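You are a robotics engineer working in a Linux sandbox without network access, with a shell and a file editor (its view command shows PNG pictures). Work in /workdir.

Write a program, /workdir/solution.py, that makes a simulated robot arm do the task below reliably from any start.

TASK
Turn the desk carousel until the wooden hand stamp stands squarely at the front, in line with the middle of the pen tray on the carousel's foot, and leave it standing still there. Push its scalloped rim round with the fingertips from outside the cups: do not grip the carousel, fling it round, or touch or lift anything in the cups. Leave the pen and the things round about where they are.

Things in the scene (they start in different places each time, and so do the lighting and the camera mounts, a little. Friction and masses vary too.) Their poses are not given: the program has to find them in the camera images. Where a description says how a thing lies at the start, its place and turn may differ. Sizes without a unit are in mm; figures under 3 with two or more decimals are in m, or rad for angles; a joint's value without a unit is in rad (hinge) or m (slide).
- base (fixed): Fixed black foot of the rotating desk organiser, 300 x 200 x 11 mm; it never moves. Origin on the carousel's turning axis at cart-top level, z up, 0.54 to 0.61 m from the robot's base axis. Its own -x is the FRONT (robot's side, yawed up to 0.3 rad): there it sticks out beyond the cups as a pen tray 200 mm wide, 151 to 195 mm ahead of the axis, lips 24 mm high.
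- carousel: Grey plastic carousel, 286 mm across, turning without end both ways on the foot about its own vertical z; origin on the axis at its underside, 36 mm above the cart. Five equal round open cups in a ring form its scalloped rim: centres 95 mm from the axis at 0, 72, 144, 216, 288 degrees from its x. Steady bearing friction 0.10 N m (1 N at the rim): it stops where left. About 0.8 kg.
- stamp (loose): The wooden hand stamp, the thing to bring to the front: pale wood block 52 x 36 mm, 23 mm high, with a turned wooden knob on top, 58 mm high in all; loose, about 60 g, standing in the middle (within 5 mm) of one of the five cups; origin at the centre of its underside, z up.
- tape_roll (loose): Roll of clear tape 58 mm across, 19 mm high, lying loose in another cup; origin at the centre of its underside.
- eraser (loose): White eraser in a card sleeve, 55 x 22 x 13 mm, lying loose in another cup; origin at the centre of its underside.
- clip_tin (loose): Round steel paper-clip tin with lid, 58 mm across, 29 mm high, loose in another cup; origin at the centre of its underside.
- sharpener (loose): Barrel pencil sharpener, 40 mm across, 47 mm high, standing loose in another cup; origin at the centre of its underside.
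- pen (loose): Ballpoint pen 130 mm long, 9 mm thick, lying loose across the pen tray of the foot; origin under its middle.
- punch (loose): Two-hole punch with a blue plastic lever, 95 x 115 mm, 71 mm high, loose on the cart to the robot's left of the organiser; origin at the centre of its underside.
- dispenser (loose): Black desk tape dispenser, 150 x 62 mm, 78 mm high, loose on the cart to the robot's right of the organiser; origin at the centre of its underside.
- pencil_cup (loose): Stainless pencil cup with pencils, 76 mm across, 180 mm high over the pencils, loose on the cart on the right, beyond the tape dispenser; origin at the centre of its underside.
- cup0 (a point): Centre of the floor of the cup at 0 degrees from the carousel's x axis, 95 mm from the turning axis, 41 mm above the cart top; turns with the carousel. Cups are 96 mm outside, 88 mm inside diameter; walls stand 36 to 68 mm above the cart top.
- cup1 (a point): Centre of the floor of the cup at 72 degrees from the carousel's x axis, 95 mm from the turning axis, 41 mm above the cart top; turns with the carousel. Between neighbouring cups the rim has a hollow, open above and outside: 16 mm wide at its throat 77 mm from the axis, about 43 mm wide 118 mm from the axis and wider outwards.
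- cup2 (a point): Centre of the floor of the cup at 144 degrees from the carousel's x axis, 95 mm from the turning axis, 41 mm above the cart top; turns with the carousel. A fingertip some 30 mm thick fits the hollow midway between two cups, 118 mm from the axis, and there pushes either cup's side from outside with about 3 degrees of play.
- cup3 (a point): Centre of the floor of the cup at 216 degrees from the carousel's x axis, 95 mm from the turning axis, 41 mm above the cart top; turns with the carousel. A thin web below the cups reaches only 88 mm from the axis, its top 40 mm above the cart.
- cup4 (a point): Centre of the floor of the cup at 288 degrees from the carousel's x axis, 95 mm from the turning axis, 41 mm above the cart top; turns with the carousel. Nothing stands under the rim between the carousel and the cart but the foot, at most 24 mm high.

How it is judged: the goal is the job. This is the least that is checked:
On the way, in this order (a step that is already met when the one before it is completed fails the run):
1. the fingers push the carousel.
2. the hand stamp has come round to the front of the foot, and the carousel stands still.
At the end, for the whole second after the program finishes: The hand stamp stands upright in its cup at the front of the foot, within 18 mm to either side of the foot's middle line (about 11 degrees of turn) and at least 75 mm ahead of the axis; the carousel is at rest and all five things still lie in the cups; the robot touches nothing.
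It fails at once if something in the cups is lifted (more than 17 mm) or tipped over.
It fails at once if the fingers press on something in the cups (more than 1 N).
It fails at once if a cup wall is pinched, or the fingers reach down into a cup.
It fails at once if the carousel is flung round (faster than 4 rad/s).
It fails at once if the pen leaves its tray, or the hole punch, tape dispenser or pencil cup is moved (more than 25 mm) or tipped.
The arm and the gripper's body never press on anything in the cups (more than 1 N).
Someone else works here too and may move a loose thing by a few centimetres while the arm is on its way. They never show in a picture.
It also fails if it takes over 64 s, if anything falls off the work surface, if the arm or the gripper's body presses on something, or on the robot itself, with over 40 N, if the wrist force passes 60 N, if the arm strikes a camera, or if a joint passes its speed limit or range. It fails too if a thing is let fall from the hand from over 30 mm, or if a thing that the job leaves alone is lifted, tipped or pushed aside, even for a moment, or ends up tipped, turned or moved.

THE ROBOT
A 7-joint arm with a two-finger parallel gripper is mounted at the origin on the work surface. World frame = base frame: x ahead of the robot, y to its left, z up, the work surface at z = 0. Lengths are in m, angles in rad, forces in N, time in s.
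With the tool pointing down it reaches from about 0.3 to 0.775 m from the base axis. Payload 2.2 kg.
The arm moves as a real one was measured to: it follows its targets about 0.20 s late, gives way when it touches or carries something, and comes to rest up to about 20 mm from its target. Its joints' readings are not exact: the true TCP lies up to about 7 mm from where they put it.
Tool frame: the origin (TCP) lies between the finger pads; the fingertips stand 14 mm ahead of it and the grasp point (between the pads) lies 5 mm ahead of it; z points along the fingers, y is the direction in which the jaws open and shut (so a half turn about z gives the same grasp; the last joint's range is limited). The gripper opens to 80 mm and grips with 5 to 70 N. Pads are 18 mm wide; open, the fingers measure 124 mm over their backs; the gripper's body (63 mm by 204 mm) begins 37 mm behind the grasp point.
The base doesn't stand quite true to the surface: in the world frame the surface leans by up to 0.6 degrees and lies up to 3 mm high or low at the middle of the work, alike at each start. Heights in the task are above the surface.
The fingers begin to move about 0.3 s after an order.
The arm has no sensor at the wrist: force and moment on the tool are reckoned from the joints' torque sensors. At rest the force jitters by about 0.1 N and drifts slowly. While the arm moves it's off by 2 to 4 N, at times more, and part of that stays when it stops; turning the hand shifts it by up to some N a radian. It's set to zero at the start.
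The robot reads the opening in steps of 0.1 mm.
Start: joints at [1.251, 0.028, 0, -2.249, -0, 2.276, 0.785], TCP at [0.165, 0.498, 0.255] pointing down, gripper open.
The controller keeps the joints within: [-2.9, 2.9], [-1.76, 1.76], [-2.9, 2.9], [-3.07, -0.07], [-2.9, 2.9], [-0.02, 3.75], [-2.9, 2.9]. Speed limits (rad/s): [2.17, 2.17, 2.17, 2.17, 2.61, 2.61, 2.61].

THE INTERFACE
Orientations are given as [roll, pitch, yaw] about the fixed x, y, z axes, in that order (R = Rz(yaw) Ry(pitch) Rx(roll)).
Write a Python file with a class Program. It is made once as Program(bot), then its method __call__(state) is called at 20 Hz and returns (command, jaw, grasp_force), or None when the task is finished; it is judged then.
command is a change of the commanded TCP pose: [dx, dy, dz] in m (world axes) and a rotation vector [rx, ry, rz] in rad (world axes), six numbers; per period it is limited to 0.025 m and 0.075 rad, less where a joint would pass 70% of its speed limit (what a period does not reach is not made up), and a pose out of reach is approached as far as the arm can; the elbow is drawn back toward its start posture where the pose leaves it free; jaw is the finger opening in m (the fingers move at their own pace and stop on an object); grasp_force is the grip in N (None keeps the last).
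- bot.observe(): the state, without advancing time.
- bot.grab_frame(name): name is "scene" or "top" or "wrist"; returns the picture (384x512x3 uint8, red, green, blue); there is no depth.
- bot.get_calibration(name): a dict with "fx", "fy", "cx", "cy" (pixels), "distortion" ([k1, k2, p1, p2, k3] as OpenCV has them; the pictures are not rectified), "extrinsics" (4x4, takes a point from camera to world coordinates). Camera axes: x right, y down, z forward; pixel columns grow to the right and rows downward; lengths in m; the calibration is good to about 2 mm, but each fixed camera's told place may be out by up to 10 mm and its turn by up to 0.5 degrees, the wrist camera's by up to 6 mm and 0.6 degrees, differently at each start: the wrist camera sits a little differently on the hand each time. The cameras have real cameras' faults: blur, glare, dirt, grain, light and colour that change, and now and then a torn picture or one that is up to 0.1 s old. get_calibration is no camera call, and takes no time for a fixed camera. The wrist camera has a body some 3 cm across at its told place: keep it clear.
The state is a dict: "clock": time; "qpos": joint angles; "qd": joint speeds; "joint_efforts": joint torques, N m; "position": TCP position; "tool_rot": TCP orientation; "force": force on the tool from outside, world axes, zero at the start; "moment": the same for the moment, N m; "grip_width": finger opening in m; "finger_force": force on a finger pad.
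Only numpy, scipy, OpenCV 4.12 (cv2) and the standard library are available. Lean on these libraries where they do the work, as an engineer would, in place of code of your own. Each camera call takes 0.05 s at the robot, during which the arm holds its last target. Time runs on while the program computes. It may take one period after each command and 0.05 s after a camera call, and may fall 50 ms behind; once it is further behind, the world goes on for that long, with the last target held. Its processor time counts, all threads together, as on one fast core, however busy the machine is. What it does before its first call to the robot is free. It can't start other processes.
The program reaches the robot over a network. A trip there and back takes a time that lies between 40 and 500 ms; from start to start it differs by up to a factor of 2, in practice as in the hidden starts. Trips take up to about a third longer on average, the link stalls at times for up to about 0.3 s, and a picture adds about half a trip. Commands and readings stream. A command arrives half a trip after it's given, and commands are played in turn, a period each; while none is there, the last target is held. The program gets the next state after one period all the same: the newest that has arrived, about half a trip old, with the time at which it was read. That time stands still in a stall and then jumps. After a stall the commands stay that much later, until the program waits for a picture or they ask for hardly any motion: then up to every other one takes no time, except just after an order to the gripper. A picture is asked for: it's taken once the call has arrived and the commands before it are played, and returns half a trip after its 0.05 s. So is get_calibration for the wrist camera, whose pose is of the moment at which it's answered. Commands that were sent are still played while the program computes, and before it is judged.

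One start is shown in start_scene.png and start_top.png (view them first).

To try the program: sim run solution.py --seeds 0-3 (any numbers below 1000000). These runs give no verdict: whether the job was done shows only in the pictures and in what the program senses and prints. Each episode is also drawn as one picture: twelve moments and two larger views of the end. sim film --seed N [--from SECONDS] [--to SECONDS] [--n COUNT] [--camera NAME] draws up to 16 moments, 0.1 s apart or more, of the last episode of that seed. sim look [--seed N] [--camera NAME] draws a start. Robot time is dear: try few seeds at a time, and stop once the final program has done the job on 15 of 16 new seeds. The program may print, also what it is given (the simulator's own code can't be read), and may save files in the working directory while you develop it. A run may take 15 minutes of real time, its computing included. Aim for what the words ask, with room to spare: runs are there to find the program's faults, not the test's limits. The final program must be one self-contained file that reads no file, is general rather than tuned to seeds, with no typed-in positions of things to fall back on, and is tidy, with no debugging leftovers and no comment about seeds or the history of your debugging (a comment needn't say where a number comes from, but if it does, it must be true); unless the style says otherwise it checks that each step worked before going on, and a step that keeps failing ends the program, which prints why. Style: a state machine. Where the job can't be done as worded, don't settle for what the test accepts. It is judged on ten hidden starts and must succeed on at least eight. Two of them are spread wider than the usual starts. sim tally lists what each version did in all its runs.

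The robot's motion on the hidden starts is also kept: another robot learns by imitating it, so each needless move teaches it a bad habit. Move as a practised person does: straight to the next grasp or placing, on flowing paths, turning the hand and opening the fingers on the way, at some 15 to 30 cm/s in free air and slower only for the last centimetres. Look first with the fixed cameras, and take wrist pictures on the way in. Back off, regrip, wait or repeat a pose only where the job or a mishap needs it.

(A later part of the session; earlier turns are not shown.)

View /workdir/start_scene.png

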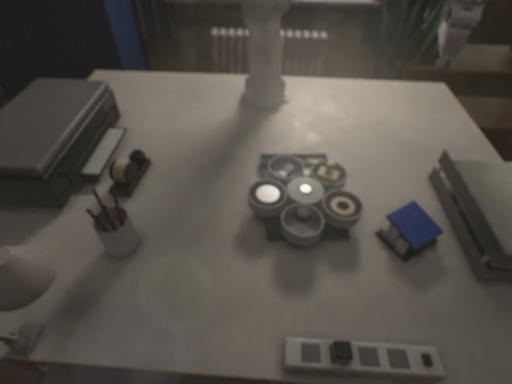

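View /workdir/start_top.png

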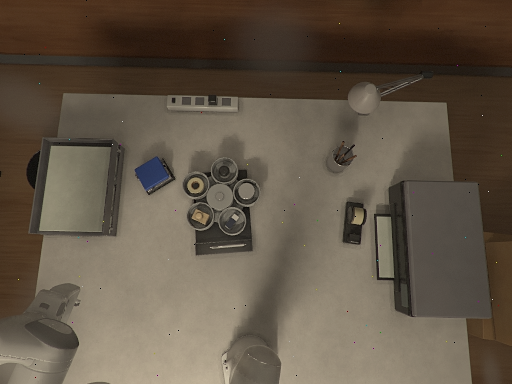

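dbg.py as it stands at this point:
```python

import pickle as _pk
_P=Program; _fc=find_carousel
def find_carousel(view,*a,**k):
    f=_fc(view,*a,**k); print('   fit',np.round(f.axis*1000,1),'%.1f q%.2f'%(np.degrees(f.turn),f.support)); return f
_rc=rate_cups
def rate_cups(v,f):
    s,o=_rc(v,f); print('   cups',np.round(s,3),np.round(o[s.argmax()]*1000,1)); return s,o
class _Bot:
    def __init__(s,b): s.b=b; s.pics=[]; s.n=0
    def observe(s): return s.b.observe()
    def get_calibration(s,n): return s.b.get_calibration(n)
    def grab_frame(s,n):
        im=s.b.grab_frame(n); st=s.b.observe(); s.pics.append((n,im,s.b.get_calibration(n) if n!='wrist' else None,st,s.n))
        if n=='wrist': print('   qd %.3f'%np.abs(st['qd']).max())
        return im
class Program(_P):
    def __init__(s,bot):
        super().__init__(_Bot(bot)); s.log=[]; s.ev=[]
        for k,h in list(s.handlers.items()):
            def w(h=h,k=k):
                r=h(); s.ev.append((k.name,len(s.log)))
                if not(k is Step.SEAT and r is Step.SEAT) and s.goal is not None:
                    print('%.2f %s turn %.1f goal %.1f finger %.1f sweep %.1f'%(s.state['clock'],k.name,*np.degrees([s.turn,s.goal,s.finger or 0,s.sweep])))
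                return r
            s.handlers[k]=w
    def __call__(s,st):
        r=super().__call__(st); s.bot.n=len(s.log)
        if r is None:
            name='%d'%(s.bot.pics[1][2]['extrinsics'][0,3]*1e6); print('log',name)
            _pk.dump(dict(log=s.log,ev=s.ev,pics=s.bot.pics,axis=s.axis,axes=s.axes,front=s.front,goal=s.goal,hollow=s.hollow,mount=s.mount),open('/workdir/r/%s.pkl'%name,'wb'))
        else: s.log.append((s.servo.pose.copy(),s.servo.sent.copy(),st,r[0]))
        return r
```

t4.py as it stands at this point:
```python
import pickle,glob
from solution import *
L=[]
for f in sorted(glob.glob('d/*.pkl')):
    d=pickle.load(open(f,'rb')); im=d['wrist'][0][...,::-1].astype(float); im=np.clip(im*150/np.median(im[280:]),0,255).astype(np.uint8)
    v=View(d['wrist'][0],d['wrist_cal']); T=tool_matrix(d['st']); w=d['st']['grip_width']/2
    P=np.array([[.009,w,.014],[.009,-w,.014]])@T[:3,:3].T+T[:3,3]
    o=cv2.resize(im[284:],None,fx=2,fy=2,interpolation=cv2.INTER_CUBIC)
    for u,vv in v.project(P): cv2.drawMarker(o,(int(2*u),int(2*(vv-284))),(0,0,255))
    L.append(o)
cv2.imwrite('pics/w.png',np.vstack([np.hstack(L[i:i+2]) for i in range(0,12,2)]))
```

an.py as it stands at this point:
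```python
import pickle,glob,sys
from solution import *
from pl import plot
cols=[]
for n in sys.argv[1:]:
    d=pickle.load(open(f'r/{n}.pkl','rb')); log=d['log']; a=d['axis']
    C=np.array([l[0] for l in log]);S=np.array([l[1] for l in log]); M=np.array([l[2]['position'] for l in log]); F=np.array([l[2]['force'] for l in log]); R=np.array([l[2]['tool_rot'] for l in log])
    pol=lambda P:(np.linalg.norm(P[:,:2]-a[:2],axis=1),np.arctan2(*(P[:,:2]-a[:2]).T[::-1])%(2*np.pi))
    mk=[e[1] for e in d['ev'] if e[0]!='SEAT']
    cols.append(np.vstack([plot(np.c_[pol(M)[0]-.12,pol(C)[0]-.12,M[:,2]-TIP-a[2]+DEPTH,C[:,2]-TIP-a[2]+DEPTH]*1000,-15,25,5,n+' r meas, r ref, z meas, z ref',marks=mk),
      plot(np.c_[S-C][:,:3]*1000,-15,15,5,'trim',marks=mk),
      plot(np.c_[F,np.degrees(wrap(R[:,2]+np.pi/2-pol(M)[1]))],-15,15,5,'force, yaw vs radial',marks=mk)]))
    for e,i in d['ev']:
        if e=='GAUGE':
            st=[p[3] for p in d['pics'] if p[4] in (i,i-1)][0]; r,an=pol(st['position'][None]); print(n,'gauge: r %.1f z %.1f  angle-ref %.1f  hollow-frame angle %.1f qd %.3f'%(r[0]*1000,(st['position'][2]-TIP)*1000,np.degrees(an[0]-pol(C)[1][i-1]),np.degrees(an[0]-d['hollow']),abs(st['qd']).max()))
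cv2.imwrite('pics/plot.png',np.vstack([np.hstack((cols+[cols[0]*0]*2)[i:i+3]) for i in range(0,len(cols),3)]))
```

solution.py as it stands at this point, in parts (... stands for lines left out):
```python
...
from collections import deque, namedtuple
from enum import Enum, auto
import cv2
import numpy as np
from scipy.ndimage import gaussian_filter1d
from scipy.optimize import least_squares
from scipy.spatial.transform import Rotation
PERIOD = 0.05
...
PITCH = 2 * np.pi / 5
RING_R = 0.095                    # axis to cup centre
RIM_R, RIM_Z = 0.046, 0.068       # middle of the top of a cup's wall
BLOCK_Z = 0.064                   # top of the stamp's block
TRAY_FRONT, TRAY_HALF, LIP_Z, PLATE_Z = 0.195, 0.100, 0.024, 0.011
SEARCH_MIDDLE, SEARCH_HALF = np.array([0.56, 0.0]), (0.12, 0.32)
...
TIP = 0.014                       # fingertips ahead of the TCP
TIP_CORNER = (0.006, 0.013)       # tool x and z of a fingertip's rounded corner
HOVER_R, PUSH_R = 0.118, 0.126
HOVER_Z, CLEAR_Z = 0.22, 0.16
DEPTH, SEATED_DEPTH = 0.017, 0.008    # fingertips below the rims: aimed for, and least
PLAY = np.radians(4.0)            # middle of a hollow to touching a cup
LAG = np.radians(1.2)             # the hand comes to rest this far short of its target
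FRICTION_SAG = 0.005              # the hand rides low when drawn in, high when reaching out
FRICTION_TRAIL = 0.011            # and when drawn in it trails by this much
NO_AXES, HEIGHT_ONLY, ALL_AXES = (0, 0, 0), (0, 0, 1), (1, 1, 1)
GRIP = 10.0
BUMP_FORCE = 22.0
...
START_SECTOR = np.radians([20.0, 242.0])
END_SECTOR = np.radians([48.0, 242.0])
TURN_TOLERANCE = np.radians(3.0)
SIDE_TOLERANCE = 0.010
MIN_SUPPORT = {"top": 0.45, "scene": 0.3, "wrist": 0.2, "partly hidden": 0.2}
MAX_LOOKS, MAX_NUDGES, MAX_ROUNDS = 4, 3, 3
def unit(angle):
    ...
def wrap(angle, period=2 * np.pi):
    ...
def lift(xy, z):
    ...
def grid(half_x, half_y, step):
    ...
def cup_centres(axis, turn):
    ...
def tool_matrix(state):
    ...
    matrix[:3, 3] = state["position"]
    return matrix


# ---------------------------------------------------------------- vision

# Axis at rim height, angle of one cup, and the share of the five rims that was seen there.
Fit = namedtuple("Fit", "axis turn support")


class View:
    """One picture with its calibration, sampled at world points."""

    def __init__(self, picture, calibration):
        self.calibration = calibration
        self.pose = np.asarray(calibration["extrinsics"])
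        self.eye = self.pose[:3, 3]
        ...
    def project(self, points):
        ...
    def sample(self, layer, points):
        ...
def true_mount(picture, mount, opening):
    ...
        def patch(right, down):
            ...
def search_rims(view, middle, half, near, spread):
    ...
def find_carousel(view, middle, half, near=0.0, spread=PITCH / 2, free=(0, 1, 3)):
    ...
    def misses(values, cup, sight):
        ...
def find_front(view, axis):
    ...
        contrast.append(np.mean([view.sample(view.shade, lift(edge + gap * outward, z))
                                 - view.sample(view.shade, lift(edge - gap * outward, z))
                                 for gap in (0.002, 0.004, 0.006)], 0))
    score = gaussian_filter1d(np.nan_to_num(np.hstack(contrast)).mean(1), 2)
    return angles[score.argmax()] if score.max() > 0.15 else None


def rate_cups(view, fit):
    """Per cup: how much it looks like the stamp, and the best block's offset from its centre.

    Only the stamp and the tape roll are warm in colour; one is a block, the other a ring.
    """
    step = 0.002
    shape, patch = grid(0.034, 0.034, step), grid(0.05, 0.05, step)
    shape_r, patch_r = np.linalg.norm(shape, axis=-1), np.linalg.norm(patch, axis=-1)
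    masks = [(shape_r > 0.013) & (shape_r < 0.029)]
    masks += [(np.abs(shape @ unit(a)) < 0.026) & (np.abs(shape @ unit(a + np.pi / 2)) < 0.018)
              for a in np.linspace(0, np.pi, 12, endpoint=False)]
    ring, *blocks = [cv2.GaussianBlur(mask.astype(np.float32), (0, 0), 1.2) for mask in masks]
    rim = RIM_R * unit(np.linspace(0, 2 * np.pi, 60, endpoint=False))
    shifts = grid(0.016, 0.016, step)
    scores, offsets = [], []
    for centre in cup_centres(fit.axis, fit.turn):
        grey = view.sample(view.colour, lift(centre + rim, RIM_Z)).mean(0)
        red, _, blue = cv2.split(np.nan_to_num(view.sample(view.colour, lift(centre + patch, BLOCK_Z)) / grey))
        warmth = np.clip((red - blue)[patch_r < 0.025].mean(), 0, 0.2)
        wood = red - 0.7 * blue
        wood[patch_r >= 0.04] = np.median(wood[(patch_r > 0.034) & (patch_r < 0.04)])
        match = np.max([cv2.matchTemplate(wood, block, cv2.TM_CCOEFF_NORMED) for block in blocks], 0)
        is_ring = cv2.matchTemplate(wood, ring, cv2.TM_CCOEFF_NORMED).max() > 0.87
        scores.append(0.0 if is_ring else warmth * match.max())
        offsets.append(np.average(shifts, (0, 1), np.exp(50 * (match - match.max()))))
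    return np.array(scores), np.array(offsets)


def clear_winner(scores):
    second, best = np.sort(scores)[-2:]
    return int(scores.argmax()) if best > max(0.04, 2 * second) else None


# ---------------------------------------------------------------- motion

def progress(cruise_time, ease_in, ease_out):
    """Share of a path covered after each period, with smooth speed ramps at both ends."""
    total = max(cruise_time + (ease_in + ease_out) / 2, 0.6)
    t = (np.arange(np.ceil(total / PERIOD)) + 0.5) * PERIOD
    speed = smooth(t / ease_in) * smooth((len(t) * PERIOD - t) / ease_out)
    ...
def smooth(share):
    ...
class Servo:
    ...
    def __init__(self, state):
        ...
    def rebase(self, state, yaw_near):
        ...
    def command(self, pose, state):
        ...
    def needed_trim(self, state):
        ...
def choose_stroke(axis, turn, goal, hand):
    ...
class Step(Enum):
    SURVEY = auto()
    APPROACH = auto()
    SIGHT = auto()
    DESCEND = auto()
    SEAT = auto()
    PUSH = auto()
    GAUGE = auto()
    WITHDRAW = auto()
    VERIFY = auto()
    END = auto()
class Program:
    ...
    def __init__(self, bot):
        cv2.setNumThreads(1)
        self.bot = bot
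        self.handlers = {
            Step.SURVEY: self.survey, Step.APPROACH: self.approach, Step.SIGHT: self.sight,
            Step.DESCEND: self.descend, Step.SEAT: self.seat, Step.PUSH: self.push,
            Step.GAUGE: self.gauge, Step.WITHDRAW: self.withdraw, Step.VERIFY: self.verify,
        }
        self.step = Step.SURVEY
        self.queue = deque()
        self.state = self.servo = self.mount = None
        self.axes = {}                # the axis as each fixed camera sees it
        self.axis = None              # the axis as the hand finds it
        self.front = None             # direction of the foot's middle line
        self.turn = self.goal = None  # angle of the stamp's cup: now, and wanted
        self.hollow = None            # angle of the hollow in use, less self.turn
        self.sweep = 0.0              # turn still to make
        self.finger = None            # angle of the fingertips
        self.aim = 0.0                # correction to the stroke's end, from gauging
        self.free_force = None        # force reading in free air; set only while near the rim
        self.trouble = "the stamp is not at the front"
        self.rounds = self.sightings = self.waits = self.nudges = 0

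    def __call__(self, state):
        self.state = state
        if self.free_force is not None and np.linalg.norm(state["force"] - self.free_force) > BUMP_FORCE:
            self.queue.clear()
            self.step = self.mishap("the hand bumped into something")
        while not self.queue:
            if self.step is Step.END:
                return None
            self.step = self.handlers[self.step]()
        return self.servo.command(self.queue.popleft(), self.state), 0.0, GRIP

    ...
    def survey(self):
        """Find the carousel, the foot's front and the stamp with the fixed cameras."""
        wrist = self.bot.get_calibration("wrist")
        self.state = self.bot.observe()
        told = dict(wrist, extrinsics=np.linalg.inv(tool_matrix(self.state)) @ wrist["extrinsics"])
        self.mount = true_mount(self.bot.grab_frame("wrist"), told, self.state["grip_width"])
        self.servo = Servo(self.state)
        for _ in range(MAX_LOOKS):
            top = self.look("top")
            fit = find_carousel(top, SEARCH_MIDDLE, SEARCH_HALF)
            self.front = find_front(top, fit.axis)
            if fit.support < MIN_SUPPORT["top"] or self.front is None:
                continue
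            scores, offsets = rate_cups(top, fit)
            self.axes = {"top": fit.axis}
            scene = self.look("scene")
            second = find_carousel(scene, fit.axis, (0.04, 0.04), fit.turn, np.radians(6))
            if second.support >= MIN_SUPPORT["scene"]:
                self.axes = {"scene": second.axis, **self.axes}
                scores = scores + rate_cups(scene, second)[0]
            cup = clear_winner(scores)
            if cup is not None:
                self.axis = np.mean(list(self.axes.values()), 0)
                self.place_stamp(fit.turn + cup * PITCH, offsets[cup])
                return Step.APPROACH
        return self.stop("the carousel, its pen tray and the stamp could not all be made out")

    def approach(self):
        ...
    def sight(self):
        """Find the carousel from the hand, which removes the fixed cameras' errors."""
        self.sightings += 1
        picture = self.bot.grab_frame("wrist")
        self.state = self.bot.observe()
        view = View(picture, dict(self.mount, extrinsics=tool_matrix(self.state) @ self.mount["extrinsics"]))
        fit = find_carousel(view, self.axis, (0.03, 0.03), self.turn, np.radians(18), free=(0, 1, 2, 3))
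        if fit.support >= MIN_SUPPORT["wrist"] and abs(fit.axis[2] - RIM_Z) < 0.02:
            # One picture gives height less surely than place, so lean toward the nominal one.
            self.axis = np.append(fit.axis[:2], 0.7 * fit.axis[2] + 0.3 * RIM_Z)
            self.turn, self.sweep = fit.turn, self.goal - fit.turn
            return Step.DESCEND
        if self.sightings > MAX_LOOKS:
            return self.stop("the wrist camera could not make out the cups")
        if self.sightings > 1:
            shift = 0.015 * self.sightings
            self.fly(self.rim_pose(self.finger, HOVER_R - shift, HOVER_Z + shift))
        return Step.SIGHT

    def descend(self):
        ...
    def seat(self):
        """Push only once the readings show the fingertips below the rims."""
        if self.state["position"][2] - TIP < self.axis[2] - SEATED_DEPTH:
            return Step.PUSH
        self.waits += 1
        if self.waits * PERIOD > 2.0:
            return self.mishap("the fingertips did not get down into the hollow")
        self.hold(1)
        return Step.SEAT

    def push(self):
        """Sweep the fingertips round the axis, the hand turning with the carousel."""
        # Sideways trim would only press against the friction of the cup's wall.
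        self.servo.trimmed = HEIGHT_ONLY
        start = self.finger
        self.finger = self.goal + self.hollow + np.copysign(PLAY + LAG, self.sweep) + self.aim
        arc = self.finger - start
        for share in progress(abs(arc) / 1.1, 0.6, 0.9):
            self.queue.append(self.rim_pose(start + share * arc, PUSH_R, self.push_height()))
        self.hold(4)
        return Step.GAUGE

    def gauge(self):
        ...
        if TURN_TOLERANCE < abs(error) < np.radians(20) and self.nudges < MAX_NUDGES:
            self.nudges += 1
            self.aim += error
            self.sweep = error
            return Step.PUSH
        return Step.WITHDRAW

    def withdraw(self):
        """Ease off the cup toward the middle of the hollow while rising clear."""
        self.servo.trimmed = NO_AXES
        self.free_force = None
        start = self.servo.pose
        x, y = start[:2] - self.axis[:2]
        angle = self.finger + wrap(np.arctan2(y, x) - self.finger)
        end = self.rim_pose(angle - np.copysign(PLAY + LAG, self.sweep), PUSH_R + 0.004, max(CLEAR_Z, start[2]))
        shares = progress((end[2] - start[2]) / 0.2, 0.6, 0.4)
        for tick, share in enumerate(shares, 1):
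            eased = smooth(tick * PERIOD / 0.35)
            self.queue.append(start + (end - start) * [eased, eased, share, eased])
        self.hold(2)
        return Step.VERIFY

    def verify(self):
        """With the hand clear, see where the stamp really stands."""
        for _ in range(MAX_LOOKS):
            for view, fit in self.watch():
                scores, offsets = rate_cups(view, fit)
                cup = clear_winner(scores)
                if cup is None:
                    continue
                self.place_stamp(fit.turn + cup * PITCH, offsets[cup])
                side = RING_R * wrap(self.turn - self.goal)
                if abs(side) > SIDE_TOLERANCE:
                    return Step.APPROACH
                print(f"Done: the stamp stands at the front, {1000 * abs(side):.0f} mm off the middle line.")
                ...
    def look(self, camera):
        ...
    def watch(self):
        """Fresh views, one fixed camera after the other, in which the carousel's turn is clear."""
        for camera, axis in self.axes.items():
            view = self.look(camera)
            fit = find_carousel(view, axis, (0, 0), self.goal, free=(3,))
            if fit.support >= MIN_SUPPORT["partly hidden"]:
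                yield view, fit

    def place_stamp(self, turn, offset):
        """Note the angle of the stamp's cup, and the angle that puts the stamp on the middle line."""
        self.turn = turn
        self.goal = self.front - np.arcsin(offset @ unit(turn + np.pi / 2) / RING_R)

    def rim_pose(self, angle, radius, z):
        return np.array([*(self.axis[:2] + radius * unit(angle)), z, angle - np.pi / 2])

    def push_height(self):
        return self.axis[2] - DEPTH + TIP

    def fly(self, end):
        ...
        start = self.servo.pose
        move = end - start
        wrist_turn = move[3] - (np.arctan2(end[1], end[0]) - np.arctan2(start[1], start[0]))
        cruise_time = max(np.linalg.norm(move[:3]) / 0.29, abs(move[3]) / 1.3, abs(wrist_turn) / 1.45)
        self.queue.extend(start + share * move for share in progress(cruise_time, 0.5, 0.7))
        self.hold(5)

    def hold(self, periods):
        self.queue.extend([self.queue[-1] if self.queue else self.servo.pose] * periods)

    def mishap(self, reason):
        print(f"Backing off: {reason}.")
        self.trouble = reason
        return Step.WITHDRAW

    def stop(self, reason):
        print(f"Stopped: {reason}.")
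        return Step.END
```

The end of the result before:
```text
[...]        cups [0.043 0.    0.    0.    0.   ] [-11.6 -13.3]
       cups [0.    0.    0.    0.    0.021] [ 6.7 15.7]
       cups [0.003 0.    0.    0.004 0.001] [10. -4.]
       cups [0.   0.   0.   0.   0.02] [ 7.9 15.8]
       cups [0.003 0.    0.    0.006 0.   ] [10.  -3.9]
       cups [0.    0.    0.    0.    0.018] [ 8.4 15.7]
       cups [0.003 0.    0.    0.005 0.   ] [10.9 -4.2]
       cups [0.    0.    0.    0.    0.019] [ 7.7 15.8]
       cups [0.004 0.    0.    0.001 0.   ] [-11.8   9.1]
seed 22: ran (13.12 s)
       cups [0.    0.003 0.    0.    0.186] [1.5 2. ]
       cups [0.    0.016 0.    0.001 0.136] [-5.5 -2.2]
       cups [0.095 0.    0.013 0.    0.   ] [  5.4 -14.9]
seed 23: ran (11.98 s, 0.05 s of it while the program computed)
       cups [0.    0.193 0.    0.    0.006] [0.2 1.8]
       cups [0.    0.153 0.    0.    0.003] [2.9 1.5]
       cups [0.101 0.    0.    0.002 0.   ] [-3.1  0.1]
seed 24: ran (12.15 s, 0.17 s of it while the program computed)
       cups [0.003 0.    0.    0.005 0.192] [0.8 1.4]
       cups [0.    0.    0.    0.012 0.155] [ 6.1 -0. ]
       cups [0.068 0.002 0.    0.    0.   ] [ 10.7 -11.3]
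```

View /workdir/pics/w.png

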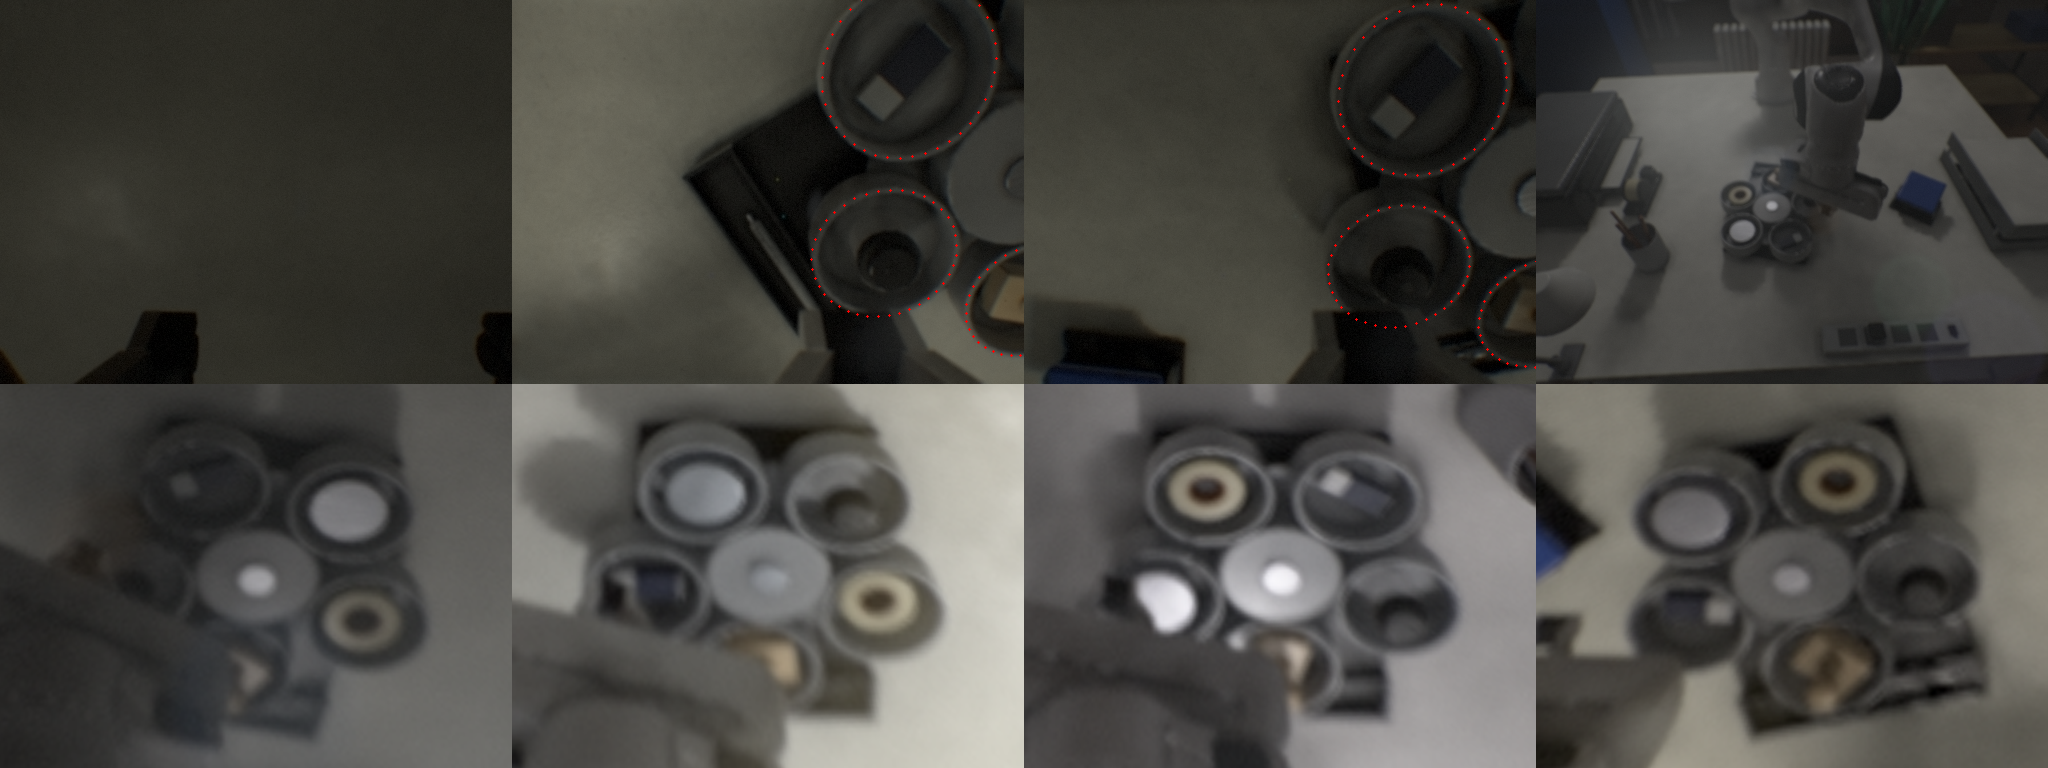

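```bash
cd /workdir; python3 - <<'E'
s=open('solution.py').read()
def rep(a,b):
    global s
    assert s.count(a)==1,a
    s=s.replace(a,b)
def between(a,b,new):
    global s
    i=s.index(a); j=s.index(b,i); s=s[:i]+new+s[j:]
between("def rate_cups(","# ---------------------------------------------------------------- motion",'''def rate_cups(view, fit):
    """What the five cups hold. Only the stamp and the tape roll are warm in colour;
    the one is a block and the other a ring."""
    step = 0.002
    shape, patch = grid(0.034, 0.034, step), grid(0.05, 0.05, step)
    shape_r, patch_r = np.linalg.norm(shape, axis=-1), np.linalg.norm(patch, axis=-1)
    masks = [(shape_r > 0.013) & (shape_r < 0.029)]
    masks += [(np.abs(shape @ unit(a)) < 0.026) & (np.abs(shape @ unit(a + np.pi / 2)) < 0.018)
              for a in np.linspace(0, np.pi, 12, endpoint=False)]
    ring, *blocks = [cv2.GaussianBlur(mask.astype(np.float32), (0, 0), 1.2) for mask in masks]
    rim = RIM_R * unit(np.linspace(0, 2 * np.pi, 60, endpoint=False))
    shifts = grid(0.016, 0.016, step)
    rows = []
    for centre in cup_centres(fit.axis, fit.turn):
        grey = view.sample(view.colour, lift(centre + rim, RIM_Z)).mean(0)
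        colour = view.sample(view.colour, lift(centre + patch, BLOCK_Z))
        red, _, blue = cv2.split(np.nan_to_num(colour / grey))
        warmth = np.clip((red - blue)[patch_r < 0.025].mean(), 0, 0.2)
        wood = red - 0.7 * blue
        wood[patch_r >= 0.04] = np.median(wood[(patch_r > 0.034) & (patch_r < 0.04)])
        match = np.max([cv2.matchTemplate(wood, block, cv2.TM_CCOEFF_NORMED) for block in blocks], 0)
        is_ring = cv2.matchTemplate(wood, ring, cv2.TM_CCOEFF_NORMED).max() > 0.87
        offset = np.average(shifts, (0, 1), np.exp(50 * (match - match.max())))
        rows.append((warmth, 0.0 if is_ring else warmth * match.max(), match.max(), offset))
    return Cups(*map(np.array, zip(*rows)))


''')
rep('''Fit = namedtuple("Fit", "axis turn support")
''','''Fit = namedtuple("Fit", "axis turn support")
# Per cup: warmth of colour, likeness to the stamp, and the best block's match and offset.
Cups = namedtuple("Cups", "warmth stamp match offset")
''')
between("            scores, offsets = rate_cups(top, fit)","        return self.stop(\"the carousel, its pen",'''            cups = rate_cups(top, fit)
            warmth, likeness = cups.warmth, cups.stamp
            self.axes = {"top": fit.axis}
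            scene = self.look("scene")
            second = find_carousel(scene, fit.axis, (0.04, 0.04), fit.turn, np.radians(6))
            if second.support >= MIN_SUPPORT["scene"]:
                self.axes = {"scene": second.axis, **self.axes}
                more = rate_cups(scene, second)
                warmth, likeness = warmth + more.warmth, likeness + more.stamp
            runner_up, cup = np.argsort(likeness)[-2:]
            if likeness[cup] < max(0.04, 2 * likeness[runner_up]):
                continue
            self.axis = np.mean(list(self.axes.values()), 0)
            self.turn = fit.turn + cup * PITCH
            self.tape_cup = 1 + np.roll(warmth, -cup)[1:].argmax()
            # The stamp itself, not the middle of its cup, is to end on the middle line.
            off_centre = cups.offset[cup] @ unit(self.turn + np.pi / 2) if cups.match[cup] > 0.88 else 0.0
            self.goal = front - off_centre / RING_R
            return Step.APPROACH
''')
rep('''            self.front = find_front(top, fit.axis)
            if fit.support < MIN_SUPPORT["top"] or self.front is None:''','''            front = find_front(top, fit.axis)
            if fit.support < MIN_SUPPORT["top"] or front is None:''')
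rep('''        self.front = None             # direction of the foot's middle line
''','''        self.tape_cup = None          # the tape roll's cup, counted from the stamp's
''')
rep('''            self.axis = np.append(fit.axis[:2], 0.7 * fit.axis[2] + 0.3 * RIM_Z)''','''            self.axis = np.append(fit.axis[:2], RIM_Z + np.clip((fit.axis[2] - RIM_Z) / 2, -0.004, 0.004))''')
rep("self.waits * PERIOD > 2.0","self.waits * PERIOD > 1.6")
rep('''        self.hold(4)
        return Step.GAUGE''','''        self.hold(4)
        self.turn = self.goal
        return Step.GAUGE''')
between("    def withdraw(self):","    # Helpers",'''    def withdraw(self):
        """Ease off the cup toward the middle of the hollow while rising clear."""
        self.rise(self.rim_pose(self.finger - np.copysign(PLAY + LAG, self.sweep), PUSH_R + 0.004, CLEAR_Z))
        return Step.VERIFY

    def verify(self):
        """With the hand clear, see where the stamp's cup really stands."""
        for _ in range(MAX_LOOKS):
            for view, fit in self.watch():
                # The hand may hide a cup or two, so the expected cup is taken for the
                # stamp's unless stamp and tape roll are plainly seen to stand otherwise.
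                warmth = rate_cups(view, fit).warmth
                evidence = warmth + np.roll(warmth, -self.tape_cup)
                evidence[0] += 0.1
                self.turn = fit.turn + evidence.argmax() * PITCH
                side = RING_R * abs(wrap(self.turn - self.goal))
                if side > SIDE_TOLERANCE:
                    return Step.APPROACH
                print(f"Done: the stamp stands at the front, about {1000 * side:.0f} mm off the middle line.")
                return Step.END
        return self.stop("the carousel could not be seen to check where the stamp stands")

''')
rep("(0, 0), self.goal, free=(3,))","(0, 0), self.turn, free=(3,))")
between("    def place_stamp(","    def rim_pose(","")
rep('''    def hold(self''','''    def rise(self, end):
        """Queue the way up out of the hollow, with the small sideways part made first."""
        self.servo.trimmed = NO_AXES
        self.free_force = None
        start = self.servo.pose
        for tick, share in enumerate(progress((end[2] - start[2]) / 0.2, 0.6, 0.4), 1):
            aside = smooth(tick * PERIOD / 0.35)
            self.queue.append(start + (end - start) * [aside, aside, share, aside])
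        self.hold(2)

    def hold(self''')
between("    def mishap(","    def stop(",'''    def mishap(self, reason):
        """Drop the rest of the move and go straight up from where the hand is."""
        print(f"Backing off: {reason}.")
        self.trouble = reason
        self.queue.clear()
        x, y, z = self.state["position"]
        self.turn = np.arctan2(y - self.axis[1], x - self.axis[0]) - self.hollow
        self.rise(np.array([x, y, max(z, CLEAR_Z), self.servo.pose[3]]))
        return Step.VERIFY

''')
rep('''            self.queue.clear()
            self.step = self.mishap''','''            self.step = self.mishap''')
open('solution.py','w').write(s)
d=open('dbg.py').read()
d=d.replace("s,o=_rc(v,f); print('   cups',np.round(s,3),np.round(o[s.argmax()]*1000,1)); return s,o","c=_rc(v,f); print('   cups',np.round(c.warmth,2),np.round(c.stamp,2)); return c").replace("front=s.front,","")
open('dbg.py','w').write(d)
E
cat > t8.py <<'E'
import pickle,glob
from solution import *
L=[]
for f in sorted(glob.glob('r/*.pkl')):
    d=pickle.load(open(f,'rb')); S=[p for p in d['pics'] if p[0]=='scene']
    g=lambda p:(lambda x:np.clip(x*140/np.median(x[100:350]),0,255))(p[1].mean(2))
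    a,b=g(S[0]),g(S[-1]); L.append(np.dstack([a,a,b]).astype(np.uint8)[70:330])
L+=[L[0]*0]*(-len(L)%4)
cv2.imwrite('pics/w.png',np.vstack([np.hstack(L[i:i+4]) for i in range(0,len(L),4)]))
d=pickle.load(open('d/p3275299.pkl','rb'))
cv2.imwrite('pics/plot.png',np.hstack([cv2.resize(d['top'][0][100:260,0:160,::-1],None,fx=5,fy=5),cv2.resize(d['scene'][0][140:300,352:512,::-1],None,fx=5,fy=5)]))
E
python3 t8.py
```

View /workdir/pics/w.png

View /workdir/pics/plot.png

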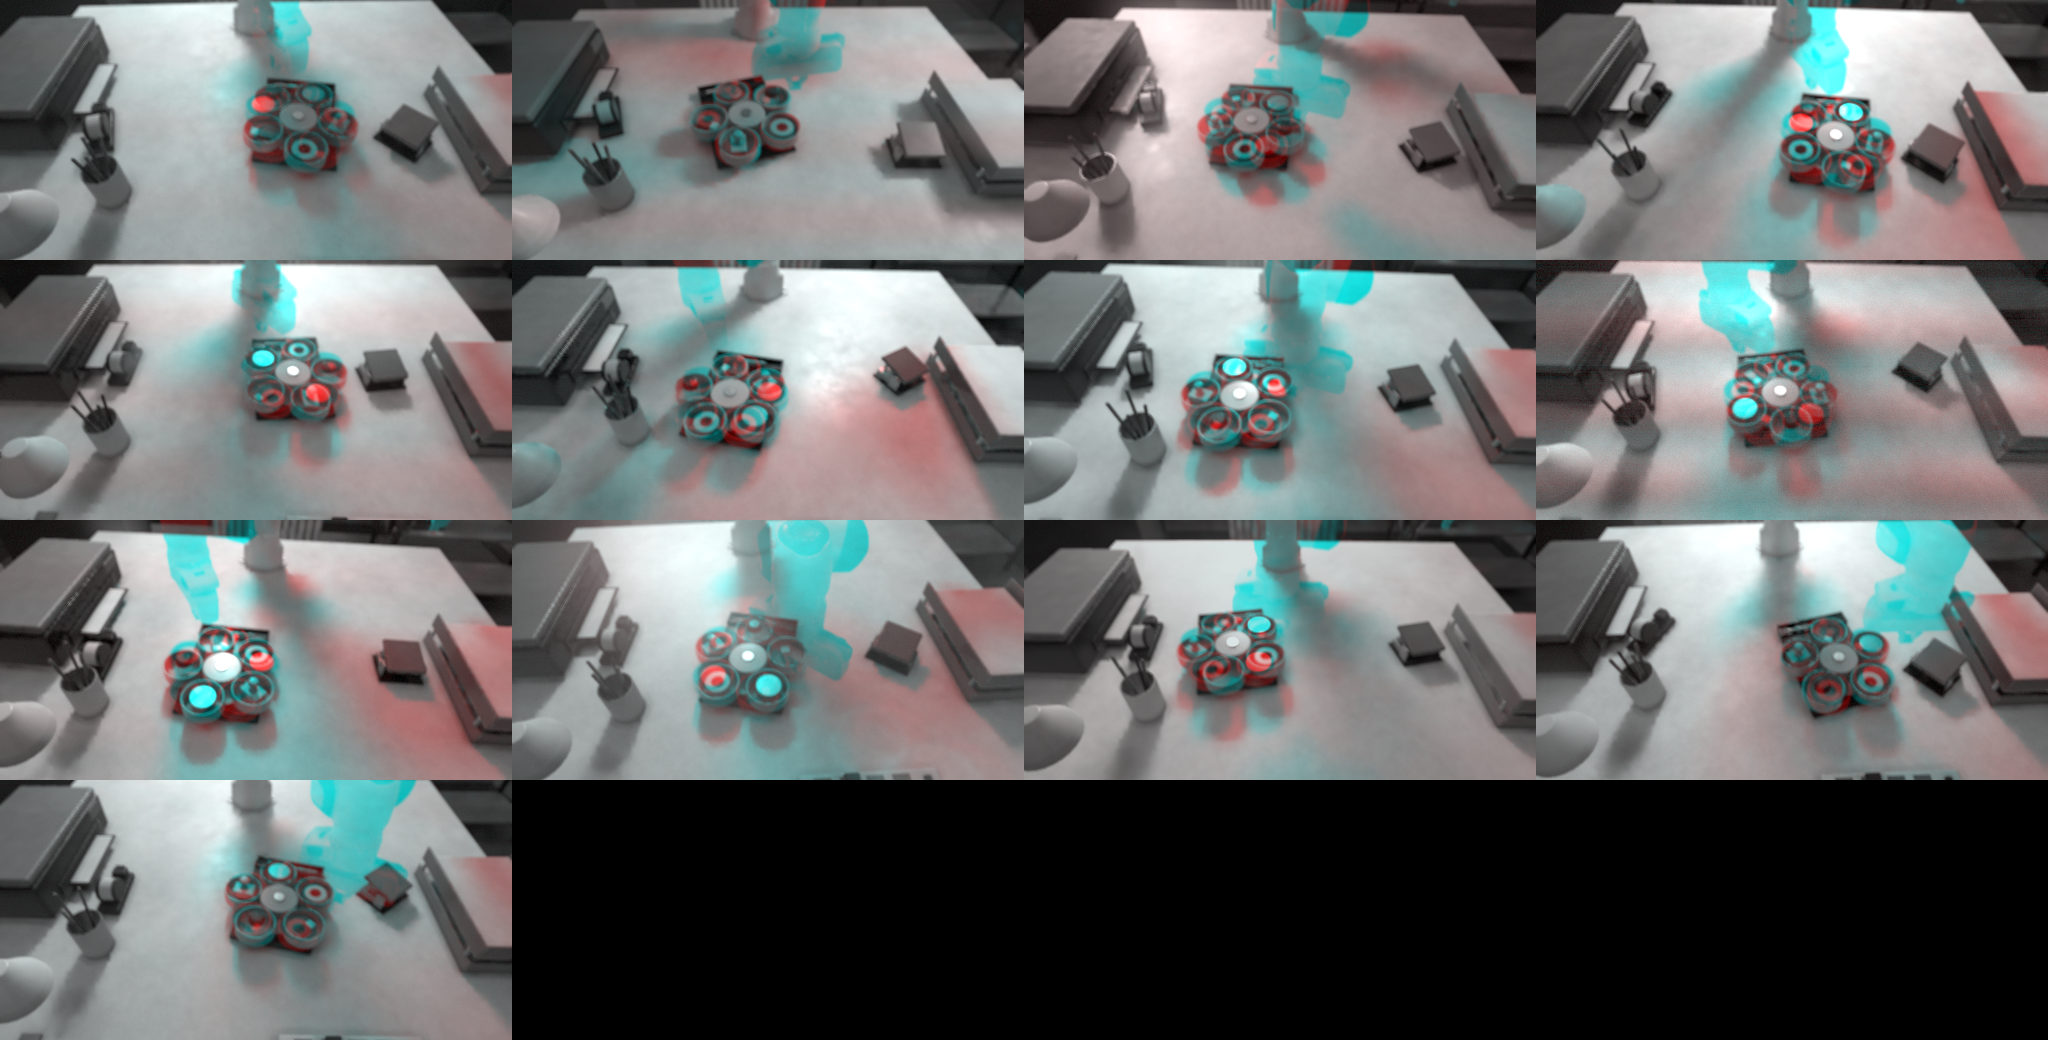

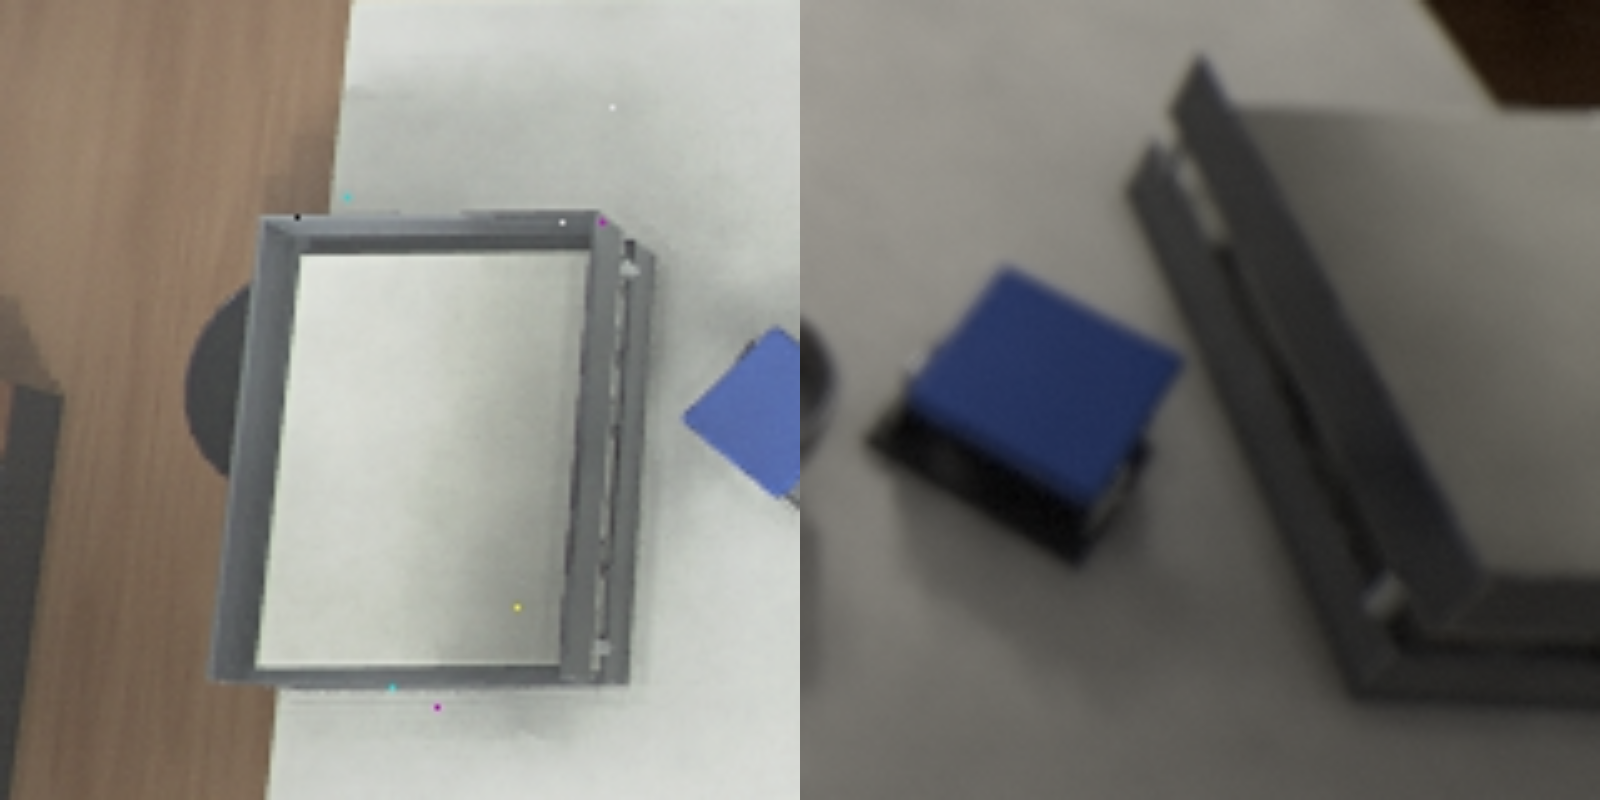

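```bash
cd /workdir; cat > t9.py <<'E'
import pickle,glob,sys
from solution import *
L=[]
fs=[f'r/{n}.pkl' for n in sys.argv[1:]] or sorted(glob.glob('r/*.pkl'))
for f in fs:
    d=pickle.load(open(f,'rb')); T=[p for p in d['pics'] if p[0]=='top'][0]; S=[p for p in d['pics'] if p[0]=='scene'][-1]
    v=View(T[1],T[2]); F=find_carousel(v,d['axes']['top'],(0,0),free=(3,)); c=rate_cups(v,F); t0=F.turn+c.stamp.argmax()*PITCH
    s=View(S[1],S[2]); G=find_carousel(s,d['axes']['scene'],(0,0),d['goal'],free=(3,)); fr=find_front(v,F.axis)
    o=[]
    for vv,a,t in((v,F.axis,t0),(s,G.axis,G.turn)):
        g=grid(.155,.155,.00125); P=a[:2]+g[...,:1]*unit(t)+g[...,1:]*unit(t+np.pi/2)
        im=np.nan_to_num(vv.sample(vv.colour,lift(P,.064))); o.append(np.clip(im*110/im.mean(),0,255).astype(np.uint8)[...,::-1])
    o=np.hstack(o).copy(); cv2.putText(o,f[2:8],(0,12),0,.45,(0,0,255)); L.append(o)
L+=[L[0]*0]*(-len(L)%4)
cv2.imwrite('pics/w.png',np.vstack([np.hstack(L[i:i+4]) for i in range(0,len(L),4)]))
E
python3 t9.py
cat > t10.py <<'E'
import pickle,glob,sys
from solution import *
np.set_printoptions(precision=2,suppress=True,linewidth=200)
for f in sorted(glob.glob('r/*.pkl')):
    d=pickle.load(open(f,'rb')); T=[p for p in d['pics'] if p[0]=='top'][0]; W=[p for p in d['pics'] if p[0]=='wrist' and p[4]>0][0]
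    v=View(T[1],T[2]); F=find_carousel(v,d['axes']['top'],(0,0),free=(3,)); c=rate_cups(v,F); k=c.stamp.argmax(); t0=F.turn+k*PITCH
    w=View(W[1],dict(d['mount'],extrinsics=tool_matrix(W[3])@d['mount']['extrinsics'])); G=find_carousel(w,d['axis'],(.02,.02),t0,.2,free=(0,1,2,3))
    S=[p for p in d['pics'] if p[0]=='scene'][-1]; s=View(S[1],S[2]); H=find_carousel(s,d['axes']['scene'],(0,0),d['goal'],free=(3,)); e=rate_cups(s,H).warmth
    tape=1+np.roll(c.warmth,-k)[1:].argmax()
    print(f,'top off',c.offset[k]*1000,'match %.2f'%c.match[k],'end evidence',e+np.roll(e,-tape))
E
python3 t10.py
```

View /workdir/pics/w.png

```text
r/316324.pkl top off [-0.03  0.59] match 0.96 end evidence [0.4  0.2  0.03 0.03 0.2 ]
r/320610.pkl top off [-1.54 -2.66] match 0.94 end evidence [0.4  0.22 0.02 0.   0.2 ]
r/324409.pkl top off [1.45 1.96] match 0.93 end evidence [0.28 0.2  0.04 0.   0.12]
r/327529.pkl top off [-0.16 -2.65] match 0.96 end evidence [0.38 0.   0.19 0.2  0.  ]
r/335595.pkl top off [-3.15  0.41] match 0.94 end evidence [0.35 0.01 0.21 0.16 0.02]
r/335619.pkl top off [-2.2  -3.96] match 0.96 end evidence [0.4 0.  0.2 0.2 0. ]
r/342783.pkl top off [0.86 1.35] match 0.96 end evidence [0.29 0.   0.09 0.2  0.  ]
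r/342971.pkl top off [ 1.66 -1.64] match 0.96 end evidence [0.39 0.2  0.   0.02 0.21]
r/344926.pkl top off [0.19 1.8 ] match 0.96 end evidence [0.31 0.17 0.   0.   0.14]
r/354376.pkl top off [-2.  -4.1] match 0.97 end evidence [0.12 0.12 0.   0.03 0.03]
r/354546.pkl top off [-0.85  0.9 ] match 0.94 end evidence [0.33 0.07 0.2  0.18 0.02]
r/355218.pkl top off [ 0.74 -3.3 ] match 0.92 end evidence [0.4  0.01 0.2  0.2  0.01]
r/359853.pkl top off [-4.19  2.8 ] match 0.97 end evidence [0.4 0.  0.2 0.2 0. ]
```

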